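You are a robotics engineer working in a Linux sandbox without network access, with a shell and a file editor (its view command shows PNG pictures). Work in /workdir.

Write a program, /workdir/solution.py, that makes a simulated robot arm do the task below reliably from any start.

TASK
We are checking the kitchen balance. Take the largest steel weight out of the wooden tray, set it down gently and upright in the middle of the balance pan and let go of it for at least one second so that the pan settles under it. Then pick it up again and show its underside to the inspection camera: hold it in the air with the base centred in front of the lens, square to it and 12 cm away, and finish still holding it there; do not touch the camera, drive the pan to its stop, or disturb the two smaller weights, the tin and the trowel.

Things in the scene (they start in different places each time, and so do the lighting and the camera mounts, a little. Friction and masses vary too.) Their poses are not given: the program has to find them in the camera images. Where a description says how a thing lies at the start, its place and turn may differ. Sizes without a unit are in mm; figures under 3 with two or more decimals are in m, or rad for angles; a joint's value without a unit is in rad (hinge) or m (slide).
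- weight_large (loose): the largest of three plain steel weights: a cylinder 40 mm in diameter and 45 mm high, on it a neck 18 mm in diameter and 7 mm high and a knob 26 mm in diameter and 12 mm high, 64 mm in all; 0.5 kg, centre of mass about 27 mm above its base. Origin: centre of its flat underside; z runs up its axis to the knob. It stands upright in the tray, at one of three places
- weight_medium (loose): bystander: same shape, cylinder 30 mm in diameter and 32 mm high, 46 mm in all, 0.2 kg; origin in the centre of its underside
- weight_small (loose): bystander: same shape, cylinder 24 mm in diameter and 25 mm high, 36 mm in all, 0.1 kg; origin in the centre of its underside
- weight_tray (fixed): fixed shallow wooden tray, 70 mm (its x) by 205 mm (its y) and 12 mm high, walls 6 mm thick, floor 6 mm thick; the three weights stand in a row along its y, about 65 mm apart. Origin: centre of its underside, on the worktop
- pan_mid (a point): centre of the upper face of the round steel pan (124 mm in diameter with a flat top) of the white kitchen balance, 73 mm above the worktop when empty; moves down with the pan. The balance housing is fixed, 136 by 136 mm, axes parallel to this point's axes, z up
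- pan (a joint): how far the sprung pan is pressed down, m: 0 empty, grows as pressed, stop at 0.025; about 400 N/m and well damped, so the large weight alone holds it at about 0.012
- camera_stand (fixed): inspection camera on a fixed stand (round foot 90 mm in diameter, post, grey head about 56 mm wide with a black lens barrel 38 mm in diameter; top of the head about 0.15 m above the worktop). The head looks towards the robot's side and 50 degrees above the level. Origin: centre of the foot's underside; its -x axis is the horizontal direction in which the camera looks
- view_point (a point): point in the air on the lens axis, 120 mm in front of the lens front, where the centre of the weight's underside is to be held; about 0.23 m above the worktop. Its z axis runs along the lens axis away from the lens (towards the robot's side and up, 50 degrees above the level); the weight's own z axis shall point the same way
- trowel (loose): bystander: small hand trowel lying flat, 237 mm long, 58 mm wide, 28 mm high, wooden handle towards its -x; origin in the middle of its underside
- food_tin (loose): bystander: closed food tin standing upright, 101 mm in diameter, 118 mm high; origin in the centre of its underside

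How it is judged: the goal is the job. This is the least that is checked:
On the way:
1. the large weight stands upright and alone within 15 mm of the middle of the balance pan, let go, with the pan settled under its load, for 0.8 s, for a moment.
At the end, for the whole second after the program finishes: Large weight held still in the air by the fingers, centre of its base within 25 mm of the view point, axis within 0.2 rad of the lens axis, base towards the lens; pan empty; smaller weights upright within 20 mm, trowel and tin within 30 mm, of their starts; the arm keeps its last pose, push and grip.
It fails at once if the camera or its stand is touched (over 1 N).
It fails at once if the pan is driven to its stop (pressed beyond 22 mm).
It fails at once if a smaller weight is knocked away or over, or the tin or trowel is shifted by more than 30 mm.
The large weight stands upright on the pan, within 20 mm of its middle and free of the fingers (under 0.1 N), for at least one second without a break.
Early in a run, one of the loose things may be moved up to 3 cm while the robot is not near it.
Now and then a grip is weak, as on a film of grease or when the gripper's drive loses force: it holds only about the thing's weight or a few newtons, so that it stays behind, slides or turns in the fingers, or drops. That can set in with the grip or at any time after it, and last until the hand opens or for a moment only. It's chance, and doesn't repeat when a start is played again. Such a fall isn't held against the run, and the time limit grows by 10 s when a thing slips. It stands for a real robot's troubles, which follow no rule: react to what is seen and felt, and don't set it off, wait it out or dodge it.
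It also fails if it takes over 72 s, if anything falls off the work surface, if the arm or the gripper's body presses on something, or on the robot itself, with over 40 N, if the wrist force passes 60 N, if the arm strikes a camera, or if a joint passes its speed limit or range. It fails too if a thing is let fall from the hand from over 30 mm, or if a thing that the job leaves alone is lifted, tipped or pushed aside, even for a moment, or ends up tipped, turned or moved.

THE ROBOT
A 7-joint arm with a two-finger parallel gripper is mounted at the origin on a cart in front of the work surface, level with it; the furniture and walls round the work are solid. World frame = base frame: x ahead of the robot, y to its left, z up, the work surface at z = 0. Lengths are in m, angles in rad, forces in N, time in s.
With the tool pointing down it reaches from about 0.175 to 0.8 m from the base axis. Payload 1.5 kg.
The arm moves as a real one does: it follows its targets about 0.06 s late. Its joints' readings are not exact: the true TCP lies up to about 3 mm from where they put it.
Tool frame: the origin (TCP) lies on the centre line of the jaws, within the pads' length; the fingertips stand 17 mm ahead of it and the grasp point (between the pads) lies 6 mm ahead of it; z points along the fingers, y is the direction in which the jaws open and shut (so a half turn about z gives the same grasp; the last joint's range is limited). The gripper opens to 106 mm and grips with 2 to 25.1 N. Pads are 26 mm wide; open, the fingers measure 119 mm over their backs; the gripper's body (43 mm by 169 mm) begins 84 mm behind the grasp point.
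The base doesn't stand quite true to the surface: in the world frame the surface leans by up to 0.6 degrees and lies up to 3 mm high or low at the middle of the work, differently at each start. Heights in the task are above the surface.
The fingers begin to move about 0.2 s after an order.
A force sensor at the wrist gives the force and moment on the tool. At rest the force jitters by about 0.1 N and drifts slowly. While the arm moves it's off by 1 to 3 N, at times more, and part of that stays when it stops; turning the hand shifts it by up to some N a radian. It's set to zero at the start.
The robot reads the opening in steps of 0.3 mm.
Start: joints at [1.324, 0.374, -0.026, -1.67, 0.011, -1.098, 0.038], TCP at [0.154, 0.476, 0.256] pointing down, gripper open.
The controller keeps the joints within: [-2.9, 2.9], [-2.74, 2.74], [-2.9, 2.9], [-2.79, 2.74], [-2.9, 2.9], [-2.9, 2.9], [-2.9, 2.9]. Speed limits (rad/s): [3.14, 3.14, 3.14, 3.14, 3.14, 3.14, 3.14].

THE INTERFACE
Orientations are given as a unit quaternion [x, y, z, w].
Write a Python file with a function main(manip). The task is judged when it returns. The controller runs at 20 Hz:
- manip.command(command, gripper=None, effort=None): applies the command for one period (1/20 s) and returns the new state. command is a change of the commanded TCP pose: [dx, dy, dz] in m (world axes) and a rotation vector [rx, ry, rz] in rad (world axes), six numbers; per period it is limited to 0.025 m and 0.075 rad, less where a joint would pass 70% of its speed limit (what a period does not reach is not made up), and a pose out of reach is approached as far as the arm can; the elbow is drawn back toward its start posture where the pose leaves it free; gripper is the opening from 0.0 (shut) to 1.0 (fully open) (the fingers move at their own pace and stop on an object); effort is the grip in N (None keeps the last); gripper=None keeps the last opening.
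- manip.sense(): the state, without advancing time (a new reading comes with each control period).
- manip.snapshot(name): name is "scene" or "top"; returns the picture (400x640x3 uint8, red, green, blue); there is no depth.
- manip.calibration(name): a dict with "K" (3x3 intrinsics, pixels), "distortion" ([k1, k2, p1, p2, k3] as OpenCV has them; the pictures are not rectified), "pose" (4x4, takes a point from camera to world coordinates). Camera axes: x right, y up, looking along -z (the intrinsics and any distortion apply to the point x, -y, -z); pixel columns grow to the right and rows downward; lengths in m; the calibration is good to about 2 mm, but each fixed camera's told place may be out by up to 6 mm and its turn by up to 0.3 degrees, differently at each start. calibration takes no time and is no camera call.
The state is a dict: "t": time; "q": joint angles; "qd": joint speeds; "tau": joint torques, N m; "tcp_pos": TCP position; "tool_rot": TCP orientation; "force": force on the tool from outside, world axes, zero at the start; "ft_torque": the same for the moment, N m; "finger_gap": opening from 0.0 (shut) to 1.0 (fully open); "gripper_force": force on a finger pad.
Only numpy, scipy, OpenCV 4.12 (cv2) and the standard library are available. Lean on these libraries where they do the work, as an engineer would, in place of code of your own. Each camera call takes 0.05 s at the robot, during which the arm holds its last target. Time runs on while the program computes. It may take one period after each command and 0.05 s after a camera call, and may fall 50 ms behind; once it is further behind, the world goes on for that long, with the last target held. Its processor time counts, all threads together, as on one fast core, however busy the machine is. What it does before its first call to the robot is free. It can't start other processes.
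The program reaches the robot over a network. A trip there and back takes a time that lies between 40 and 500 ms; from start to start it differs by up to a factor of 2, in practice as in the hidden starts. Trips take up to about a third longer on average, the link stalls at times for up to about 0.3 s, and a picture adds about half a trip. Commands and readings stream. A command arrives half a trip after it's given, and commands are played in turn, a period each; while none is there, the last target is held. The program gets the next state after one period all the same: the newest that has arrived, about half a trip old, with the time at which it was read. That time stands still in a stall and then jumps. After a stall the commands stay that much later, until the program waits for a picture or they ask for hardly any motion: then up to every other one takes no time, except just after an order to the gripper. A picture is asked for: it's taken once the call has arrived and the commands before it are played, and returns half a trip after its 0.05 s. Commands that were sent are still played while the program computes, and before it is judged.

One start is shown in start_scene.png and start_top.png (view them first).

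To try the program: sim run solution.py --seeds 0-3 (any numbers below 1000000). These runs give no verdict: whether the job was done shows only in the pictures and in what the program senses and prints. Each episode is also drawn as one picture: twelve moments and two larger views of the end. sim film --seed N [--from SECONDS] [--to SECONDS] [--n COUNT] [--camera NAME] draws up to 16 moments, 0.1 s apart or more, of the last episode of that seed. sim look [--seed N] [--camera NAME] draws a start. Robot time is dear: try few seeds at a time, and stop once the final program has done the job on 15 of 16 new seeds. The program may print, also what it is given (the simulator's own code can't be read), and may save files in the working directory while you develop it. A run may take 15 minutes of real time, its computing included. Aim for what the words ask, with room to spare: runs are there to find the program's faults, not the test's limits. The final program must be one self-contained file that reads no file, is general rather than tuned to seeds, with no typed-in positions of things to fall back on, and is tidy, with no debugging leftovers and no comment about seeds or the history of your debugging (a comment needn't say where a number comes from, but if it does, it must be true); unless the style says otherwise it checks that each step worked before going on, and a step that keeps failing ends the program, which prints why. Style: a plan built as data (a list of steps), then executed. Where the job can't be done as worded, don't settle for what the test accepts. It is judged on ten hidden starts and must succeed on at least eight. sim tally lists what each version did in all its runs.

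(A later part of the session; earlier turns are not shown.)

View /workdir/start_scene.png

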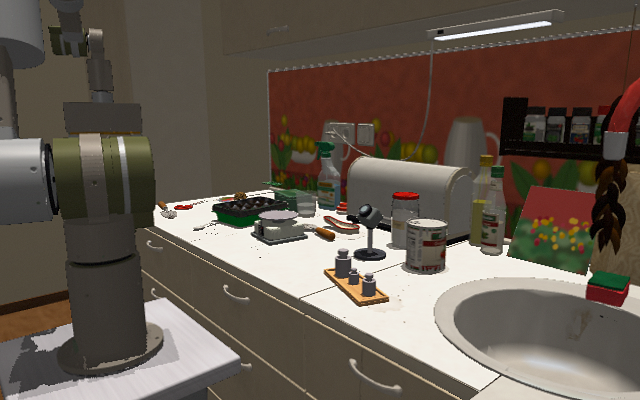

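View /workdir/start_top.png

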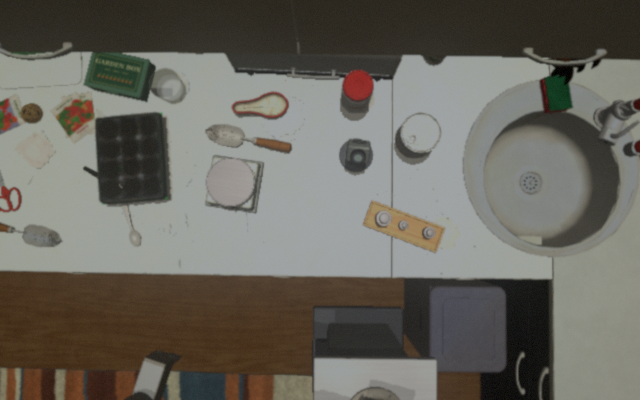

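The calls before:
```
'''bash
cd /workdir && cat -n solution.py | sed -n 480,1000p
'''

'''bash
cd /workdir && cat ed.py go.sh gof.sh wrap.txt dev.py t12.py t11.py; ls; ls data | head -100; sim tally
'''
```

```text
   480	            score[np.linalg.norm(tries - best, axis=1) < 0.012] = -np.inf
   481	    fits = []
   482	    for pose_of, found in starts.items():
   483	        for _, *guess in sorted(found)[-7:]:
   484	            score = weight_scorer(views, evidence, pose_of, guess, blockers)
   485	            fits.append(fit_near(score, pose_of, np.array(guess), [0.008, 0.008, 0.004, 0.4]))
   486	    return fits
   487	
   488	
   489	def fit_slide(view, evidence, tool, grip, blockers):
   490	    """How far the held weight has slid along the fingers from grip; a slide has to fit clearly better than none."""
   491	    def pose_of(slides):
   492	        return tool @ frame(slides * UP) @ grip
   493	
   494	    labels = cv2.connectedComponents(np.uint8(evidence >= 0), connectivity=4)[1]
   495	    in_hand = np.bincount(labels[silhouette(view, [(LARGE, tool @ grip)])], minlength=2)[1:].argmax() + 1
   496	    evidence = np.where((evidence > 0) & (labels != in_hand), -1, evidence)      # patches apart from the hand
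   497	
   498	    def score(slide):
   499	        fit = weight_scorer([view], [evidence], pose_of, [slide], blockers)(np.array([[slide]]))[0]
   500	        return fit - min(5 * abs(slide), 0.04)
   501	
   502	    return max(np.arange(-0.005, 0.05, 0.001), key=score)
   503	
   504	
   505	# ---------------------------------------------------------------- the arm
   506	
   507	PERIOD = 0.05
   508	Pace = namedtuple("Pace", "speed acceleration spin")
   509	FREE, LOADED = Pace(0.35, 1.0, 1.0), Pace(0.22, 0.5, 0.8)
   510	FEELING, GENTLE = Pace(0.065, 0.3, 0.5), Pace(0.04, 0.25, 0.4)
   511	DOWN = Rot.from_matrix([[0, 1, 0], [1, 0, 0], [0, 0, -1]])      # tool pointing down, jaws along the world's x
   512	SHOULDER, WRIST_LENGTH, WRIST_REACH = 0.35 * UP, 0.28, 0.76     # rough figures for judging what is within reach
   513	
   514	
   515	def coordinates(tool):
   516	    """A tool pose as x, y, z, its lean from pointing down (a level rotation vector) and its twist, which is
   517	    roughly the last joint's angle. Moves are straight in these, so that the wrist never winds the wrong way."""
   518	    lean = Rot.align_vectors([tool[:3, 2]], [-UP])[0]
   519	    jaws = lean.inv().apply(tool[:3, 1])
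   520	    twist = np.arctan2(tool[1, 3], tool[0, 3]) - np.arctan2(jaws[1], jaws[0]) - np.pi / 2
   521	    return np.r_[position(tool), lean.as_rotvec(), (twist + np.pi) % (2 * np.pi) - np.pi]
   522	
   523	
   524	def path(start, end, shares, bend=0.0):
   525	    """Tool poses at shares (0..1) of the way from start to end, bowed sideways by bend in the middle."""
   526	    a, b = coordinates(start), coordinates(end)
   527	    c = a + shares[:, None] * (b - a)
   528	    if bend:
   529	        c[:, :3] += 4 * bend * (shares * (1 - shares))[:, None] * unit(np.cross(UP, b[:3] - a[:3]))
   530	    jaws = np.arctan2(c[:, 1:2], c[:, :1]) - c[:, 6:] - np.pi / 2
   531	    return frame(c[:, :3], Rot.from_rotvec(c[:, 3:6]) * yawed(jaws) * DOWN)
   532	
   533	
   534	def awkwardness(tool):
   535	    """A cost for poses near the limits of the last joint or the reach, or leaning far or back toward the robot."""
   536	    c = coordinates(tool)
   537	    stretch = np.linalg.norm(position(tool) - WRIST_LENGTH * tool[:3, 2] - SHOULDER) - WRIST_REACH
   538	    backward = -tool[:2, 2] @ unit(c[:2])
   539	    excess = np.maximum(0, [abs(c[6]) - 2.6, stretch, np.linalg.norm(c[3:6]) - 0.8, backward])
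   540	    return excess @ [20, 200, 3, 2]
   541	
   542	
   543	class Arm:
   544	    def __init__(self, manip):
   545	        self.manip = manip
   546	        self.state = manip.sense()
   547	        self.target = self.pose
   548	        self.cameras = {name: Camera(manip.calibration(name)) for name in ("top", "scene")}
   549	
   550	    @property
   551	    def pose(self):
   552	        return frame(self.state["tcp_pos"], Rot.from_quat(self.state["tool_rot"]))
   553	
   554	    @property
   555	    def gap(self):
   556	        return self.state["finger_gap"] * FULL_GAP
   557	
   558	    @property
   559	    def lift_force(self):
   560	        return self.state["force"][2]
   561	
   562	    def tick(self, target=None, **gripper):
   563	        """One control period, toward a new target or holding the last."""
   564	        step = np.zeros(6)
   565	        if target is not None:
   566	            turn = rotation(target) * rotation(self.target).inv()
   567	            step, self.target = np.r_[position(target) - position(self.target), turn.as_rotvec()], target
   568	        self.state = self.manip.command(step, **gripper)
   569	
   570	    def wait(self, seconds):
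   571	        """Hold still for a time on the robot's clock; returns the mean upward force felt."""
   572	        end, forces = self.state["t"] + seconds, []
   573	        while self.state["t"] < end:
   574	            self.tick()
   575	            forces.append(self.lift_force)
   576	        return np.mean(forces)
   577	
   578	    def glide(self, pose, pace, watch=None, bend=0.0):
   579	        """Send a smooth move. watch is called each period; it may raise Failure, or end the move early by
   580	        returning True. Returns whether the whole move was sent."""
   581	        poses = path(self.target, pose, np.linspace(0, 1, 9), bend)
   582	        turns = Rot.from_matrix(poses[:, :3, :3])
   583	        length = 8 * np.linalg.norm(np.diff(poses[:, :3, 3], axis=0), axis=1).max()
   584	        angle = 8 * (turns[1:] * turns[:-1].inv()).magnitude().max()
   585	        time = np.pi / 2 * max(length / pace.speed, np.sqrt(2 * length / pace.acceleration),
   586	                               angle / pace.spin, np.sqrt(angle / pace.spin / 2), 0.1)
   587	        shares = (1 - np.cos(np.linspace(0, np.pi, int(np.ceil(time / PERIOD)) + 1)[1:])) / 2
   588	        for target in path(self.target, pose, shares, bend):
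   589	            before = self.state["t"]
   590	            self.tick(target)
   591	            while pace.speed <= FEELING.speed and self.state["t"] == before:
   592	                self.tick()           # near things, do not run ahead of a stalled link
   593	            if watch and watch():
   594	                return False
   595	        return True
   596	
   597	    def settle(self):
   598	        """Wait until the commands have been played out and the arm stands still."""
   599	        start = self.state["t"]
   600	        last, still_since = self.pose, start
   601	        while self.state["t"] < start + 2:
   602	            self.tick()
   603	            distance, angle = apart(self.pose, last)
   604	            if distance > 0.0004 or angle > 0.003:
   605	                last, still_since = self.pose, self.state["t"]
   606	            arrived = apart(self.pose, self.target)[0] < 0.0015
   607	            if self.state["t"] - still_since > (0.12 if arrived else 0.7):
   608	                break
   609	        self.target = self.pose
   610	
   611	    def move(self, pose, pace, watch=None, bend=0.0, tolerance=0.0015):
   612	        """Go to a pose and check that the tool got there."""
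   613	        for attempt in range(3):
   614	            self.glide(pose, pace, watch, 0.0 if attempt else bend)
   615	            self.settle()
   616	            distance = apart(self.pose, pose)[0]
   617	            angle = (rotation(self.pose) * rotation(pose).inv()).magnitude()
   618	            if distance < tolerance and angle < 10 * tolerance:
   619	                return
   620	        require(distance < 3 * tolerance and angle < 30 * tolerance, "the tool does not reach its target")
   621	
   622	    def lower(self, pose, pace, force, watch=None):
   623	        """Go down to a pose, but stop on meeting more than a force; returns whether the way was free."""
   624	        rest = self.wait(0.1)
   625	        free = self.glide(pose, pace, lambda: (watch and watch()) or self.lift_force - rest > force)
   626	        if not free:
   627	            self.tick(self.pose)      # the target runs ahead of the tool: take it back to where contact was felt
   628	        self.settle()
   629	        return free
   630	
   631	    def set_jaws(self, gap, effort=None):
   632	        """Order an opening and wait until the fingers are there or have stopped on something."""
   633	        self.tick(gripper=gap / FULL_GAP, effort=effort)
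   634	        start = self.state["t"]
   635	        first = last = self.gap
   636	        still_since = start
   637	        while self.state["t"] < start + 2 and abs(self.gap - gap) > 0.002:
   638	            self.tick()
   639	            if abs(self.gap - last) > 0.0004:
   640	                last, still_since = self.gap, self.state["t"]
   641	            if abs(last - first) > 0.002 and self.state["t"] - still_since > 0.25:
   642	                break
   643	
   644	    def look(self, *names):
   645	        """Views from the named cameras, by default the top one and then the scene one."""
   646	        views = [View(self.cameras[name], self.manip.snapshot(name)) for name in names or self.cameras]
   647	        self.tick()
   648	        return views
   649	
   650	
   651	# ---------------------------------------------------------------- the steps
   652	
   653	OPEN_GAP, GRIP_FORCE = 0.072, 25.0
   654	TIP_HEIGHT = 0.013       # of the fingertips above the base of the upright weight
   655	CARRY_HEIGHT = 0.105     # of the weight's base, which clears the pan even if it has slid in the fingers
   656	CLEAR_HEIGHT = 0.20      # of the empty tool, at which the fingers pass over the things
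   657	TEST_LIFT = 0.02
   658	WEIGHT_FORCE = 4.9
   659	SETTLING_TIME = 1.5
   660	UPRIGHT_SPREAD = [0.005, 0.005, 0.004, 1.0]      # of x, y, z and yaw, for a weight whose place is roughly known
   661	LAST_REGRASP = 48.0      # after this there is no time left to trade a grip that still holds for a fresh one
   662	
   663	Obstacle = namedtuple("Obstacle", "solid pose margin")
   664	
   665	
   666	class Job:
   667	    """What is known about the scene, and the steps that act on it."""
   668	
   669	    def __init__(self, manip):
   670	        self.arm = Arm(manip)
   671	        self.reference = None            # views of the scene before anything was touched
   672	        self.balance = self.stand = self.tray = self.tin = self.front_edge = None
   673	        self.bystanders = []             # (model, pose) of the smaller weights
   674	        self.weight = None               # where the large weight last rested
   675	        self.first_place = None          # where it stands in the reference views
   676	        self.taken = self.grip = None    # its pose in the tool frame when it was grasped and now, while it is held
   677	        self.held_gap = self.empty_force = self.released_at = None
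   678	        self.load = WEIGHT_FORCE
   679	        self.put_down = False            # whether it was last left under control, rather than lost
   680	        self.touched = self.weighed = self.looked_twice = self.regrasped = False
   681	
   682	    # ---- what follows from the things' poses
   683	
   684	    @property
   685	    def pan(self):
   686	        """Pose of the weight when it just touches the middle of the empty pan."""
   687	        return frame(position(self.balance) + PAN_HEIGHT * UP, rotation(self.stand))
   688	
   689	    @property
   690	    def view_point(self):
   691	        return self.stand @ LENS @ frame(VIEW_DISTANCE * UP)
   692	
   693	    @property
   694	    def blockers(self):
   695	        return [(STAND, self.stand), *self.bystanders]
   696	
   697	    def off_pan_centre(self, pose):
   698	        return np.linalg.norm((position(pose) - position(self.pan))[:2])
   699	
   700	    def ground(self):
   701	        """Map of the points on which the weight could rest: worktop, tray floor and loaded pan."""
   702	        points = map_points(np.mean([pose[2, 3] for pose in (self.balance, self.tray)]))
   703	        in_tray = TRAY[0].distance(apply(np.linalg.inv(self.tray), points + TRAY_FLOOR * UP)) < 0
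   704	        on_pan = np.linalg.norm((points - position(self.pan))[..., :2], axis=2) < PAN_RADIUS
   705	        points[in_tray, 2] = self.tray[2, 3] + TRAY_FLOOR
   706	        points[on_pan, 2] = self.pan[2, 3] - self.load / PAN_STIFFNESS
   707	        return points[MAP_X > self.front_edge]
   708	
   709	    def obstacles(self):
   710	        return [Obstacle(STAND_HULL, self.stand, 0.03), Obstacle(TIN[0], self.tin, 0.025)] + [
   711	            Obstacle(Cylinder(model[0].radius, 0, model[2].high), pose, 0.012) for model, pose in self.bystanders]
   712	
   713	    @staticmethod
   714	    def crowding(points, obstacles):
   715	        """How far the points intrude on the obstacles' margins: 0 not at all, 1 up to touching."""
   716	        return max(0, *(1 - o.solid.distance(apply(np.linalg.inv(o.pose), points)).min() / o.margin for o in obstacles))
   717	
   718	    def choose(self, candidates, obstacles):
   719	        """Of (cost, tool pose) pairs, the cheapest pose that suits the arm and leaves room for the open hand."""
   720	        points = all_edges(hand_model(OPEN_GAP) + WRIST)[0][::4]
   721	        twist = coordinates(self.arm.target)[6]
   722	        rated = []
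   723	        for cost, tool in candidates:
   724	            crowding = self.crowding(apply(tool, points), obstacles)
   725	            if crowding < 0.85:
   726	                rated.append((cost + 5 * crowding + awkwardness(tool) + 0.1 * abs(coordinates(tool)[6] - twist), tool))
   727	        require(rated, "there is no room for the hand")
   728	        return min(rated, key=lambda pair: pair[0])[1]
   729	
   730	    def holds_for(self, weight, grip, count=24):
   731	        """(cost, tool pose) pairs that put the held weight at a pose, turned any way about its own axis. Jaws in
   732	        the weight's x-z plane are preferred: a tilted weight then lies on the lower pad and cannot pivot."""
   733	        return [(abs(np.sin(roll)), weight @ frame(rot=yawed(roll)) @ np.linalg.inv(grip))
   734	                for roll in np.arange(count) * 2 * np.pi / count]
   735	
   736	    def grasps(self):
   737	        """(cost, tool pose) pairs that grasp the weight's body where it rests."""
   738	        if is_upright(self.weight):
   739	            beside = self.stand if self.off_pan_centre(self.weight) < PAN_RADIUS else self.tray
   740	            grip = frame((TIP_HEIGHT + FINGERTIP) * UP, DOWN)
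   741	            return self.holds_for(frame(position(self.weight), rotation(beside)), grip)
   742	        middle = apply(self.weight, BODY.high / 2 * UP[None])[0]
   743	        heading = yawed(np.arctan2(self.weight[1, 2], self.weight[0, 2]))
   744	        goal = self.view_point if self.weighed else self.pan
   745	        pairs = []
   746	        for lean, floor_gap, jaws in grid([0.8, 0.55, 0.3, 0], [0.005, 0.011], [-np.pi / 2, np.pi / 2]):
   747	            rot = heading * pitched(lean) * yawed(jaws) * DOWN
< truncated lines 269-291 >
... and, in case it drops, away from the smaller weights and the worktop's edge."""
   771	        arm = self.arm
   772	        lowest = apply(arm.target @ self.grip, all_edges(LARGE)[0])[:, 2].min()
   773	        if lowest < CARRY_HEIGHT - 0.02:
   774	            arm.glide(raised(arm.target, CARRY_HEIGHT - lowest), LOADED, self.watch_grip)
   775	        obstacles = self.obstacles()
   776	        tool = self.choose(self.holds_for(weight, self.grip), obstacles)
   777	        points = np.r_[all_edges(hand_model(arm.gap))[0], apply(self.grip, all_edges(LARGE)[0])][::5]
   778	
   779	        def rate(bend):
   780	            poses = path(arm.target, tool, np.linspace(0, 1, 21), bend)
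   781	            track = poses[:, :2, 3]
   782	            over_weights = sum(np.maximum(0, 0.07 - np.linalg.norm(track - position(pose)[:2], axis=1)).mean()
   783	                               for _, pose in self.bystanders)
   784	            near_edge = np.maximum(0, self.front_edge + 0.1 - track[:, 0]).mean()
   785	            crowding = self.crowding(apply(poses, points).reshape(-1, 3), obstacles)
   786	            return 20 * crowding + 200 * (over_weights + near_edge) + 4 * abs(bend), crowding, bend
   787	
   788	        far = np.linalg.norm((position(tool) - position(arm.target))[:2]) > 0.08
   789	        _, crowding, bend = min(map(rate, around(0, 0.14, 0.02) if far else [0.0]))
   790	        print("   bend", round(bend, 2), round(crowding, 2)) #DBG
   791	        require(crowding < 0.85, "there is no clear way for the weight")
   792	        arm.move(tool, LOADED, self.watch_grip, bend)
   793	
   794	    def still_holding(self):
   795	        """After a failed step: stop, and feel whether the weight still hangs in the fingers."""
   796	        arm = self.arm
   797	        arm.settle()
   798	        self.held_gap = arm.gap
   799	        if self.grip is None:
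   800	            return False
   801	        gripped = KNOB.radius * 2 - 0.01 < arm.gap < BODY.radius * 2 + 0.008
   802	        print("   stock", round(arm.gap, 4), round(self.empty_force - arm.lift_force, 2), round(arm.state["gripper_force"], 1)) #DBG
   803	        return gripped and self.empty_force - arm.wait(0.15) > 0.4 * WEIGHT_FORCE
   804	
   805	    # ---- the steps of the plan
   806	
   807	    def line_up_cameras(self):
   808	        arm = self.arm
   809	        self.reference = self.reference or arm.look()
   810	        arm.move(frame((*arm.cameras["top"].eye[:2], 0.24), pitched(-0.55) * DOWN), FREE)
   811	        for view in arm.look():
   812	            require(line_up(view, arm.pose, arm.gap), "the hand is not recognised in the pictures")
   813	            print("   shift", view.camera.shift.round(2)) #DBG
   814	
   815	    def find_fixtures(self):
   816	        self.balance, support = find_balance(self.reference)
   817	        require(support > 0.3, "the balance is not found")
   818	        self.stand, support = find_stand(self.reference, [(BALANCE, self.balance)])
   819	        require(support > 0.3, "the inspection camera is not found")
   820	        self.tray, match = find_tray(self.reference)
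   821	        require(match > 0.55, "the tray is not found")
   822	        self.tin, support = find_tin(self.reference)
   823	        require(support > 0.25, "the tin is not found")
   824	        self.front_edge = find_front_edge(self.reference[0])
   825	        print("   edge", self.front_edge) #DBG
   826	        (large, medium, small), match = find_in_tray(self.reference[0], self.tray)
   827	        require(match > 0.7, "the large weight is not in the tray")
   828	        self.weight = self.first_place = large
   829	        self.bystanders = [(MEDIUM, medium), (SMALL, small)]
   830	        print("   fixtures", *[position(p).round(4) for p in (self.balance, self.stand, self.tray, self.tin)], round(support, 2)) #DBG
   831	
   832	    def stand_aside(self):
   833	        """Open the hand and take it out of the cameras' sight of the weight."""
   834	        arm = self.arm
   835	        if self.grip is not None:
   836	            self.weight, self.grip = arm.pose @ self.grip, None
   837	        if arm.gap < OPEN_GAP - 0.003:
   838	            arm.set_jaws(OPEN_GAP)
   839	            require(arm.gap > OPEN_GAP - 0.005, "the fingers do not open")
   840	            self.released_at = arm.state["t"]
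   841	        if arm.target[2, 3] < CLEAR_HEIGHT - 0.015:
   842	            arm.glide(raised(arm.target, CLEAR_HEIGHT - arm.target[2, 3]), FREE)
   843	        arm.tick(gripper=OPEN_GAP / FULL_GAP)
   844	        arm.move(frame((self.front_edge - 0.07, self.weight[1, 3], CLEAR_HEIGHT), DOWN), FREE, tolerance=0.01)
   845	
   846	    def find_weight(self):
   847	        views = self.arm.look()
   848	        if not self.touched:
   849	            self.tin = fit_standing(views, TIN, position(self.tin)[:2] + grid(*[around(0, 0.026, 0.013)] * 2), [0])[0]
   850	            (large, medium, small), match = find_in_tray(views[0], self.tray)
   851	            if match > 0.8:
   852	                self.bystanders = [(MEDIUM, medium), (SMALL, small)]
   853	                guess = np.r_[position(large), 0]
   854	                score = scorer(views, LARGE, standing, guess, self.blockers)
   855	                self.weight, support = fit_near(score, standing, guess, UPRIGHT_SPREAD)
   856	                print("   weight", position(self.weight).round(4), round(match, 2), round(support, 2), "tin", position(self.tin).round(3)) #DBG
   857	                require(support > 0.15, "the large weight is not clearly seen in the tray")
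   858	                return
   859	        self.weight = self.search(views)
   860	
   861	    def search(self, views):
   862	        """Pose of the weight: preferably below where it was last known, or else wherever it has strayed to."""
   863	        ground = self.ground()
   864	        below = ground.reshape(-1, 3)[np.linalg.norm((ground - position(self.weight))[..., :2], axis=2).argmin()]
   865	        hand = [(hand_model(self.arm.gap) + WRIST, self.arm.pose)]
   866	        fixtures = [(BALANCE, self.balance), (STAND, self.stand)]
   867	        evidence = [steel_evidence(view, background, self.first_place, hand + self.bystanders, fixtures)
   868	                    for view, background in zip(views, self.reference)]
   869	        evidence = TUNE(evidence, views, self.reference)
   870	        guess = np.r_[below, 0]
   871	        score = weight_scorer(views, evidence, standing, guess, self.blockers)
   872	        expected, value = fit_near(score, standing, guess, UPRIGHT_SPREAD)
   873	        fits = [(expected, value + (0.2 if self.put_down else 0.03)), *strayed_fits(views, evidence, ground, self.blockers)]
   874	        print("   fits", round(value, 2), sorted([(round(float(q), 2), position(p).round(3).tolist(), p[:3, 2].round(1).tolist()) for p, q in fits], key=lambda f: -f[0])[:3]) #DBG
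   875	        pose, value = max(fits, key=lambda fit: fit[1])
   876	        require(value > 0.3, "the large weight is nowhere to be seen")
   877	        return pose
   878	
   879	    def grasp(self):
   880	        arm = self.arm
   881	        obstacles = self.obstacles() + [Obstacle(TRAY[0], self.tray, 0.005)]
   882	        if self.off_pan_centre(self.weight) > PAN_RADIUS:
   883	            obstacles.append(Obstacle(BALANCE_HULL, self.balance, 0.01))
   884	        tool = self.choose(self.grasps(), obstacles)
   885	        arm.glide(raised(tool, CLEAR_HEIGHT - tool[2, 3]), FREE)
   886	        arm.move(raised(tool, KNOB.high), FREE)
   887	        if not self.touched and not self.looked_twice and self.has_moved():
   888	            self.looked_twice = True
   889	            raise Failure("the weight seems to have been moved")
   890	        if not arm.lower(tool, FEELING, 5.0):
   891	            require(arm.pose[2, 3] - tool[2, 3] < 0.008, "the fingers met something on the way down")
   892	            tool = raised(tool, arm.pose[2, 3] - tool[2, 3] + 0.004)
   893	            arm.move(tool, GENTLE)
   894	        self.empty_force = arm.wait(0.15)
   895	        self.touched, self.put_down = True, False
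   896	        arm.set_jaws(0.0, GRIP_FORCE)
   897	        print("   gap", round(arm.gap, 4), round(arm.state["gripper_force"], 1), coordinates(tool).round(2)) #DBG
   898	        require(abs(arm.gap - 2 * BODY.radius) < 0.003, "the fingers did not close on the weight")
   899	        require(arm.state["gripper_force"] > 0.6 * GRIP_FORCE, "the grip is weak")
   900	        self.held_gap = arm.gap
   901	        grip = np.linalg.inv(tool) @ self.weight
   902	        roll = np.arctan2(grip[1, 1], grip[1, 0]) if is_upright(self.weight) else 0.0
   903	        self.taken = self.grip = grip @ frame(rot=yawed(roll))
   904	
   905	    def has_moved(self):
   906	        """From just above the weight: whether the scene camera sees it clearly better somewhere else."""
   907	        place, blockers = position(self.weight), self.blockers + [(hand_model(self.arm.gap), self.arm.pose)]
   908	        score = scorer(self.arm.look("scene"), LARGE, standing, place, blockers)
   909	        here = score(place + grid(*[around(0, 0.003, 0.0015)] * 3)).max()
   910	        elsewhere = score(place + grid(around(0, 0.034, 0.002), around(0, 0.034, 0.002), [0])).max()
   911	        print("   below", round(here, 2), round(elsewhere, 2)) #DBG
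   912	        return elsewhere > here + 0.04
   913	
   914	    def lift(self):
   915	        """Lift the weight just clear and check that it has come along firmly; if not, lower it again."""
   916	        arm = self.arm
   917	        rise = CARRY_HEIGHT - self.weight[2, 3] if self.off_pan_centre(self.weight) < PAN_RADIUS else TEST_LIFT
   918	        arm.move(raised(arm.target, rise), FEELING, self.watch_grip)
   919	        load = self.empty_force - arm.wait(0.15)
   920	        slide = self.see_slide()
   921	        print("   load", round(load, 2), round(arm.state["gripper_force"], 1)) #DBG
   922	        weak = load < 0.6 * WEIGHT_FORCE or arm.state["gripper_force"] < 0.6 * GRIP_FORCE
   923	        slid = slide > 0.007 and not self.regrasped and arm.state["t"] < LAST_REGRASP
   924	        self.regrasped |= slid      # further slides are left to the later checks
   925	        if weak or slid:
   926	            height = rise - max(slide, 0)
   927	            if height > 0.004 and load > 0.3 * WEIGHT_FORCE:
   928	                arm.lower(raised(arm.target, 0.002 - height), GENTLE, 0.8 * load)
   929	            self.grip = None
   930	            raise Failure("the weight did not come up firmly with the fingers")
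   931	        self.load = load
   932	
   933	    def carry_to_pan(self):
   934	        if self.arm.gap < 2 * BODY.radius - 0.003:      # the body has slid out and the fingers have caught the knob
   935	            self.grip = self.taken @ frame((TIP_HEIGHT - KNOB.low) * UP)
   936	        self.carry(raised(self.pan, CARRY_HEIGHT - PAN_HEIGHT))
   937	
   938	    def set_down(self):
   939	        """Lower the weight in short stages, none of which can reach the pan's stop, until the pan bears it."""
   940	        arm = self.arm
   941	        hanging = arm.wait(0.15)
   942	        tool = self.choose(self.holds_for(raised(self.pan, 0.002), self.grip), self.obstacles())
   943	        arm.lower(tool, GENTLE, 2.2, self.watch_grip)
   944	        for _ in range(7):
   945	            missing = self.load - (arm.wait(0.15) - hanging)
   946	            print("   down", round(self.pan[2, 3] - (arm.pose @ self.grip)[2, 3], 4), round(missing, 2)) #DBG
   947	            if abs(missing) < 0.6:
   948	                self.put_down = True
   949	                return
   950	            arm.move(raised(arm.target, -np.clip(missing / PAN_STIFFNESS, -0.004, 0.011)), GENTLE, self.watch_grip)
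   951	        raise Failure("the pan does not take the weight")
   952	
   953	    def confirm_weighing(self):
   954	        if self.weighed:
   955	            return
   956	        require(is_upright(self.weight) and self.off_pan_centre(self.weight) < 0.010,
   957	                "the weight does not stand in the middle of the pan")
   958	        print("   on pan", (position(self.weight) - position(self.pan)).round(4)) #DBG
   959	        self.arm.wait(max(PERIOD, self.released_at + SETTLING_TIME - self.arm.state["t"]))
   960	        self.weighed = True
   961	
   962	    def show(self):
   963	        """Hold the weight at the view point, making up for a small slide in the fingers, until it is seen to stay
   964	        there. After a long slide it may have turned too, which the pictures do not show, so it is grasped afresh."""
   965	        arm = self.arm
   966	        for _ in range(4):
   967	            self.carry(self.view_point)
   968	            first = self.see_slide()
   969	            arm.wait(0.3)
   970	            slide = self.see_slide()
   971	            self.watch_grip()
   972	            require(slide < 0.01 or arm.state["t"] > LAST_REGRASP, "the weight has slid in the fingers")
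   973	            self.grip = raised(self.taken, slide)
   974	            distance, angle = apart(arm.pose @ self.grip, self.view_point)
   975	            print("   shown", round(distance, 4), round(angle, 3), np.round(self.arm.state["q"], 2), round(self.arm.state["gripper_force"], 1)) #DBG
   976	            if abs(slide - first) < 0.0025 and distance < 0.005 and angle < 0.05:
   977	                return
   978	        raise Failure("the weight does not stay still at the view point")
   979	
   980	
   981	# ---------------------------------------------------------------- the plan
   982	
   983	# If a step fails, the plan goes on from the step named in if_free or, if the weight is still in the hand, if_held.
   984	Step = namedtuple("Step", "name action if_free if_held", defaults=[None])
   985	
   986	PLAN = [
   987	    Step("line up the cameras", Job.line_up_cameras, "line up the cameras"),
   988	    Step("find the fixed things", Job.find_fixtures, "line up the cameras"),
   989	    Step("stand aside", Job.stand_aside, "stand aside"),
   990	    Step("find the weight", Job.find_weight, "stand aside"),
   991	    Step("grasp it", Job.grasp, "stand aside"),
   992	    Step("lift it", Job.lift, "stand aside", "carry it to the pan"),
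   993	    Step("carry it to the pan", Job.carry_to_pan, "stand aside", "carry it to the pan"),
   994	    Step("set it down", Job.set_down, "let go", "carry it to the pan"),
   995	    Step("let go", Job.stand_aside, "let go"),
   996	    Step("find it again", Job.find_weight, "let go"),
   997	    Step("confirm the weighing", Job.confirm_weighing, "grasp it"),
   998	    Step("grasp it again", Job.grasp, "let go"),
   999	    Step("lift it again", Job.lift, "let go", "carry it to the pan"),
  1000	    Step("show it to the camera", Job.show, "let go", "carry it to the pan"),
```

```text
s=open('/workdir/solution.py').read()
def rep(a,b):
    global s
    assert s.count(a)>=1,a
    s=s.replace(a,b)
def between(a,b,new):
    global s
    i=s.index(a);j=s.index(b,i);s=s[:i]+new+s[j:]
def done(): open('/workdir/solution.py','w').write(s)
cat solution.py ${2:-wrap.txt} > logged.py; sim run logged.py --seeds $1
(cat solution.py wrap.txt fault.txt; echo "FAULT=$2") > logged_$1.py; sim run logged_$1.py --seeds $1 | grep -v "shift\|bend\|line up\|fixed things"; rm logged_$1.py


_main = main
class _Log:
    def __init__(s,m): s.m=m;s.log=[];s.shots=[]
    def command(s,c,**k):
        st=s.m.command(c,**k);s.log.append((st,np.array(c),k));return st
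    def sense(s): return s.m.sense()
    def calibration(s,n): return s.m.calibration(n)
    def snapshot(s,n):
        i=s.m.snapshot(n);s.shots.append((n,i,s.m.sense()));return i
def main(manip):
    import pickle
    L=_Log(manip)
    cal={n:manip.calibration(n) for n in('top','scene')}
    tag='%d'%(abs(cal['top']['pose'][0][3]*1e7)%1e5)
    print('log',tag)
    try: _main(L)
    finally: pickle.dump(dict(log=L.log,shots=L.shots,cal=cal),open('/workdir/data/r_%s.pkl'%tag,'wb'))
import numpy as np, cv2, pickle, glob
def load():
    return [pickle.load(open(f,'rb')) for f in sorted(glob.glob('/workdir/data/p_*.pkl'))]
class Cam:
    def __init__(s,c): s.K=np.array(c['K']);s.d=np.array(c['distortion']);P=np.array(c['pose']);s.R=P[:3,:3]*[1,-1,-1];s.o=P[:3,3]
    def project(s,p):
        c=(np.asarray(p)-s.o)@s.R; xy=c[...,:2]/c[...,2:]; r2=(xy**2).sum(-1,keepdims=True)
        return xy*(1+s.d[0]*r2)*s.K[0,0]+s.K[:2,2]
def ortho(cam,img,x0,x1,y0,y1,z,res):
    X,Y=np.meshgrid(np.arange(x1,x0,-res),np.arange(y1,y0,-res),indexing='ij')
    uv=cam.project(np.stack([X,Y,0*X+z],-1)).astype(np.float32)
    return cv2.remap(img,uv[...,0],uv[...,1],cv2.INTER_CUBIC)
def grid(L,n):
    L=list(L)
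    while len(L)%n: L.append(np.zeros_like(L[0]))
    return np.vstack([np.hstack(L[i:i+n]) for i in range(0,len(L),n)])
def save(n,i): cv2.imwrite(n,np.ascontiguousarray(i[...,::-1]))
def draw(view,items,scale=6,half=40,gain=1.3):
    import vis
    m,p=items[0]
    pts=vis.apply(p,vis.visible_edges(m,p,view.camera.eye)[0]);u,v=view.camera.project(pts)
    cu,cv_=int((u.min()+u.max())/2),int((v.min()+v.max())/2)
    im=cv2.copyMakeBorder(np.clip(view.image*gain,0,255).astype(np.uint8),200,200,200,200,0)[cv_-half+200:cv_+half+200,cu-half+200:cu+half+200]
    im=cv2.resize(im,None,fx=scale,fy=scale,interpolation=cv2.INTER_CUBIC)
    for m,p in items:
        u,v=view.camera.project(vis.apply(p,vis.visible_edges(m,p,view.camera.eye,[i for i in items if i[1] is not p])[0]))
        for a,b in zip(u,v): cv2.circle(im,(int(((a-cu+half+.5)*scale-.5)*16),int(((b-cv_+half+.5)*scale-.5)*16)),16,(255,0,255),-1,cv2.LINE_AA,4)
    return im
def run(tag):
    import solution as S
    d=pickle.load(open(f'data/r_{tag}.pkl','rb'))
    C={n:S.Camera(c) for n,c in d['cal'].items()}
    V=[(S.View(C[n],im),S.frame(s['tcp_pos'],S.Rot.from_quat(s['tool_rot'])),s['finger_gap']*.106) for n,im,s in d['shots']]
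    S.line_up(*V[2]);S.line_up(*V[3]);return d,V
def crop(v,p,h=30,sc=8,gain=1.3):
    u,w=[int(a[0]) for a in v.camera.project(np.array(p,float)[None])]
    im=cv2.copyMakeBorder(np.clip(v.image*gain,0,255).astype(np.uint8),200,200,200,200,0)
    return cv2.resize(im[200+w-h:200+w+h,200+u-h:200+u+h],None,fx=sc,fy=sc,interpolation=0)
import dev,time,pickle,glob,sys,io,contextlib
from solution import *
from multiprocessing import Pool
np.set_printoptions(precision=3,suppress=True,linewidth=200)
class A: pass
import solution
TW,DK=map(float,sys.argv[1:3])
def TUNE(e,v,b):
    t=e[0].copy();r=v[0].image.mean(2)/(b[0].image.mean(2)+1)
    if DK>0: t[(r<DK)&(t>0)]=0
    if DK<0:
        g=cv2.morphologyEx(cv2.GaussianBlur(r,(0,0),.7),cv2.MORPH_GRADIENT,np.ones((3,3)));flat=((g<-DK)&(r<.93)&(t>0)).astype(np.uint8)
        flat=cv2.dilate(cv2.morphologyEx(flat,cv2.MORPH_OPEN,np.ones((3,3))),np.ones((5,5)));t[(flat>0)&(t>0)]=0
    return [t*TW,e[1]]
solution.TUNE=TUNE
def job(V):
    j=Job.__new__(Job);j.arm=A();j.reference=[V[0][0],V[1][0]];j.load=4.9;j.touched=True;j.put_down=False;j.arm.pose=V[4][1];j.arm.gap=V[4][2]
    with contextlib.redirect_stdout(io.StringIO()): j.find_fixtures()
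    return j
def hit(o,d,pose):
    o=(o-position(pose))@pose[:3,:3];d=d@pose[:3,:3];o=o+0*d;best=np.full(len(d),9.);N=np.zeros_like(d)
    for s in LARGE:
        a=(d[:,:2]**2).sum(1);b=(o[:,:2]*d[:,:2]).sum(1);c=(o[:,:2]**2).sum(1)-s.radius**2;D=b*b-a*c;t=(-b-np.sqrt(np.maximum(D,0)))/a;p=o+t[:,None]*d
        m=(D>0)&(t>1e-4)&(p[:,2]>s.low)&(p[:,2]<s.high)&(t<best);best[m]=t[m];N[m]=p[m]*[1,1,0]/s.radius
        for z,n in((s.low,-1),(s.high,1)):
            t=(z-o[:,2])/d[:,2];p=o+t[:,None]*d;m=(t>1e-4)&((p[:,:2]**2).sum(1)<s.radius**2)&(t<best);best[m]=t[m];N[m]=[0,0,n]
    return best,N@pose[:3,:3].T
def render(v,pose,L,gain,zg,blur,rng,hide):
    c=v.camera;u0,v0=[int(a[0]) for a in c.project(position(pose)[None])];px=grid(np.arange(u0-50,u0+50),np.arange(v0-50,v0+50));px=px[(px[:,0]>=0)&(px[:,0]<640)&(px[:,1]<400)]
    xy=cv2.undistortPoints((px-c.shift+rng.normal(0,.4,2))[:,None],c.K,c.distortion)[:,0];d=unit(np.c_[xy,np.ones(len(xy))]@c.rot.T)
    t,N=hit(c.eye,d,pose);m=(t<9)&~hide[px[:,1],px[:,0]];tg=np.where(m,t,(zg-c.eye[2])/d[:,2]);P=c.eye+tg[:,None]*d;sh=hit(P,L+0*d,pose)[0]<9
    white=np.median(v.colours(map_points(0.)),axis=(0,1));im=v.image.copy();col=im[px[:,1],px[:,0]]
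    col[sh&~m]*=.5;col[m]=white*np.clip(.4+gain*np.maximum(N[m]@L,0)*~sh[m],0,1)[:,None];im[px[:,1],px[:,0]]=col
    if blur: im=v.image+cv2.GaussianBlur(im-v.image,(0,0),.8)
    return View(c,im+rng.normal(0,1,im.shape))
def one(f):
    d,V=dev.run(f[7:-4]);j=job(V)
    K=[k for k in range(6,len(V)) if d['shots'][k][0]=='top' and V[k][2]>.06 and abs(V[k][1][1,3]-j.pan[1,3])<.015]
    if not K: return []
    j.arm.pose=V[K[0]][1];j.weight=j.pan;buf=io.StringIO();j.put_down=True
    with contextlib.redirect_stdout(buf):
        try: j.search([V[K[0]][0],V[K[0]+1][0]])
        except Failure: pass
    print('real',f,buf.getvalue()[:150].strip());j.put_down=False
    B=[]
    for k in(0,1):
        v=V[K[0]+k][0];m=silhouette(v,[([Cylinder(.085,0,.135)],j.balance)])&~silhouette(v,[(LARGE,j.first_place)]);im=v.image.copy();im[m]=V[k][0].image[m];B.append(View(v.camera,im))
    out=[];rng=np.random.default_rng(int(f[7:-4]));G=j.ground().reshape(-1,3)
    for it in range(8):
        while 1:
            p=G[rng.integers(len(G))]
            if it==0: p=position(j.pan)+[*rng.uniform(-.03,.03,2),-.012];break
            if .39<p[0]<.65 and -.15<p[1]<.4 and all(s.distance(apply(np.linalg.inv(T),(p+.005*UP)[None]))>.04 for s,T in((BALANCE_HULL,j.balance),(TRAY[0],j.tray),(STAND_HULL,j.stand))): break
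        pose=(standing if it<2 else lying)(np.r_[p,rng.uniform(0,6.3)][None])[0];L=unit(np.r_[rng.normal(0,.4,2),1]);g=rng.uniform(.3,.8)
        vs=[]
        for k in(0,1):
            v=B[k];front=[(m,T) for m,T in[(BALANCE,j.balance),*j.blockers] if k and it and np.linalg.norm((position(T)-v.camera.eye)[:2])<np.linalg.norm((p-v.camera.eye)[:2])]
            vs.append(render(v,pose,L,g,p[2],k==0,rng,silhouette(v,front)))
        j.weight=frame(p+[*rng.normal(0,.04,2),0]);t=time.process_time();buf=io.StringIO()
        try:
            with contextlib.redirect_stdout(buf): r=j.search(vs)
            e=apart(r,pose)
        except Failure: e=(9,9)
        ok=e[0]<.008 and e[1]<.25
        out.append((ok,e,f'{f} {it} {p} {pose[:3,2]} hidden {silhouette(vs[1],front)[silhouette(vs[1],[(LARGE,pose)])].mean():.2f} {np.array(e)} {time.process_time()-t:.2f}\n'+buf.getvalue()))
    return out
if __name__=='__main__':
    for tag,k in(('33677',8),('78453',8),('44262',12),('89493',9),('89493',11),('89493',13)):
        d,V=dev.run(tag);j=job(V);j.weight=j.pan if tag=='89493' else frame((.5,.1,0));print(tag,k,d['shots'][k][0]);j.arm.pose=V[k][1]
        try: j.search([V[k][0],V[k+1][0]])
        except Failure as e: print(e)
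    with Pool(4) as p: R=sum(p.map(one,sorted(glob.glob('data/r_*'))),[])
    print(np.percentile([float(r[2].split('[(')[1].split(',')[0]) for r in R if r[0]],[0,5,25,50]))
    print(sum(r[0] for r in R),len(R),np.percentile([r[1] for r in R if r[0]],[50,90],axis=0))
    for r in R:
        if not r[0] and len(sys.argv)>3: print(r[2][:190])
import dev,time,pickle,glob,sys
from solution import *
np.set_printoptions(precision=3,suppress=True,linewidth=200)
from multiprocessing import Pool
def one(f):
    d,V=dev.run(f[7:-4]);out=[f]
    ref=[V[0][0],V[1][0]];tr=find_tray(ref)[0];w=find_in_tray(ref[0],tr)[0];last=None
    for k in range(6,len(V)):
        v,T,g=V[k];n=d['shots'][k][0]
        if n=='scene' and abs(g-.04)<.003:
            if last is not None and apart(T,last)[0]<.003: continue
            last=T
            vs=[V[k-1][0],v] if d['shots'][k-1][0]=='top' and abs(V[k-1][2]-.04)<.003 else [v]
            th=[(MEDIUM,w[1]),(SMALL,w[2]),(hand_model(g),T)];e=steel_evidence(v,ref[1],w[0],th);o=[]
            for z in(.03,.018,.008):
                G=fit_in_hand(vs,e,T,frame((0,0,z),DOWN),th);o+=[G[2,3],G[0,2]]
                if z==.03: R=fit_in_hand.trials;m=R[:,0].max();mg=np.array([m-R[R[:,2]!=0,0].max(),m-R[R[:,1]>.007,0].max()])
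            if len(vs)==2:
                for a in(-.3,.3):
                    G=fit_in_hand(vs,e,T,frame(rot=pitched(a))@frame((0,0,.022),DOWN),th);o+=[G[0,2]]
            out.append(f'  {k:2d} {len(vs)} z={T[2,3]:.2f} margins {mg.round(2)} {np.array(o)}')
    return '\n'.join(out)
with Pool(4) as p: print('\n'.join(p.map(one,sorted(glob.glob('data/r_*')))))
a.png
b.png
data
dev.py
ed.py
fault.txt
find.py
go.sh
gof.sh
logged.py
pics
probe.py
probe2.py
solution.py
start_scene.png
start_top.png
t1.py
t10.py
t11.py
t12.py
t2.py
t3.py
t4.py
t5.py
t6.py
t7.py
t8.py
t9.py
t_bal.py
t_find.py
t_hand.py
t_kin.py
t_stand.py
v1.py
vis.py
wrap.txt
z0.png
z1.png
z2.png
z3.png
h.pkl
p_1799213673936.pkl
p_1799213674205.pkl
p_1799213674236.pkl
p_1799213674472.pkl
p_1799213792223.pkl
p_1799213792318.pkl
p_1799213792439.pkl
p_1799213792915.pkl
p_1799213797897.pkl
p_1799213798145.pkl
p_1799213798203.pkl
p_1799213798291.pkl
p_1799213802280.pkl
p_1799213802844.pkl
p_1799213802919.pkl
p_1799213803428.pkl
r_16314.pkl
r_33677.pkl
r_35066.pkl
r_35856.pkl
r_44262.pkl
r_50970.pkl
r_6922.pkl
r_70443.pkl
r_76105.pkl
r_78453.pkl
r_79000.pkl
r_79556.pkl
r_83922.pkl
r_84787.pkl
r_89493.pkl
r_94026.pkl
r_97358.pkl
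standX.pkl
version 1, probe.py: 16 runs, on seeds 0-15; peak wrist force 0 N, highest fall 0 mm, largest shift of a thing to be left alone 0 mm
version 2, probe2.py: 1 runs, on seeds 2; peak wrist force 1 N, highest fall 0 mm, largest shift of a thing to be left alone 0 mm
version 3, logged.py: 2 runs, on seeds 0-1; peak wrist force 14 N, highest fall 0 mm, largest shift of a thing to be left alone 0 mm
version 4, logged.py: 4 runs, on seeds 0,2-3,11; peak wrist force 6 N, highest fall 0 mm, largest shift of a thing to be left alone 0 mm
version 5, logged.py: 4 runs, on seeds 3,20-22; peak wrist force 16 N, highest fall 0 mm, largest shift of a thing to be left alone 0 mm
version 6, logged_23.py: 1 runs, on seeds 23; peak wrist force 6 N, highest fall 0 mm, largest shift of a thing to be left alone 0 mm
version 7, logged_24.py: 1 runs, on seeds 24; peak wrist force 20 N, highest fall 886 mm, largest shift of a thing to be left alone 0 mm
version 8, logged_25.py: 1 runs, on seeds 25; peak wrist force 6 N, highest fall 136 mm, largest shift of a thing to be left alone 0 mm
version 9, logged.py: 8 runs, on seeds 30-37; peak wrist force 7 N, highest fall 0 mm, largest shift of a thing to be left alone 0 mm
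version 10, logged_32.py: 1 runs, on seeds 32; peak wrist force 6 N, highest fall 5 mm, largest shift of a thing to be left alone 0 mm
version 11, logged_40.py: 1 runs, on seeds 40; peak wrist force 6 N, highest fall 46 mm, largest shift of a thing to be left alone 0 mm
version 12, logged_41.py: 1 runs, on seeds 41; peak wrist force 6 N, highest fall 54 mm, largest shift of a thing to be left alone 0 mm
The program as it stands hasn't run.
```

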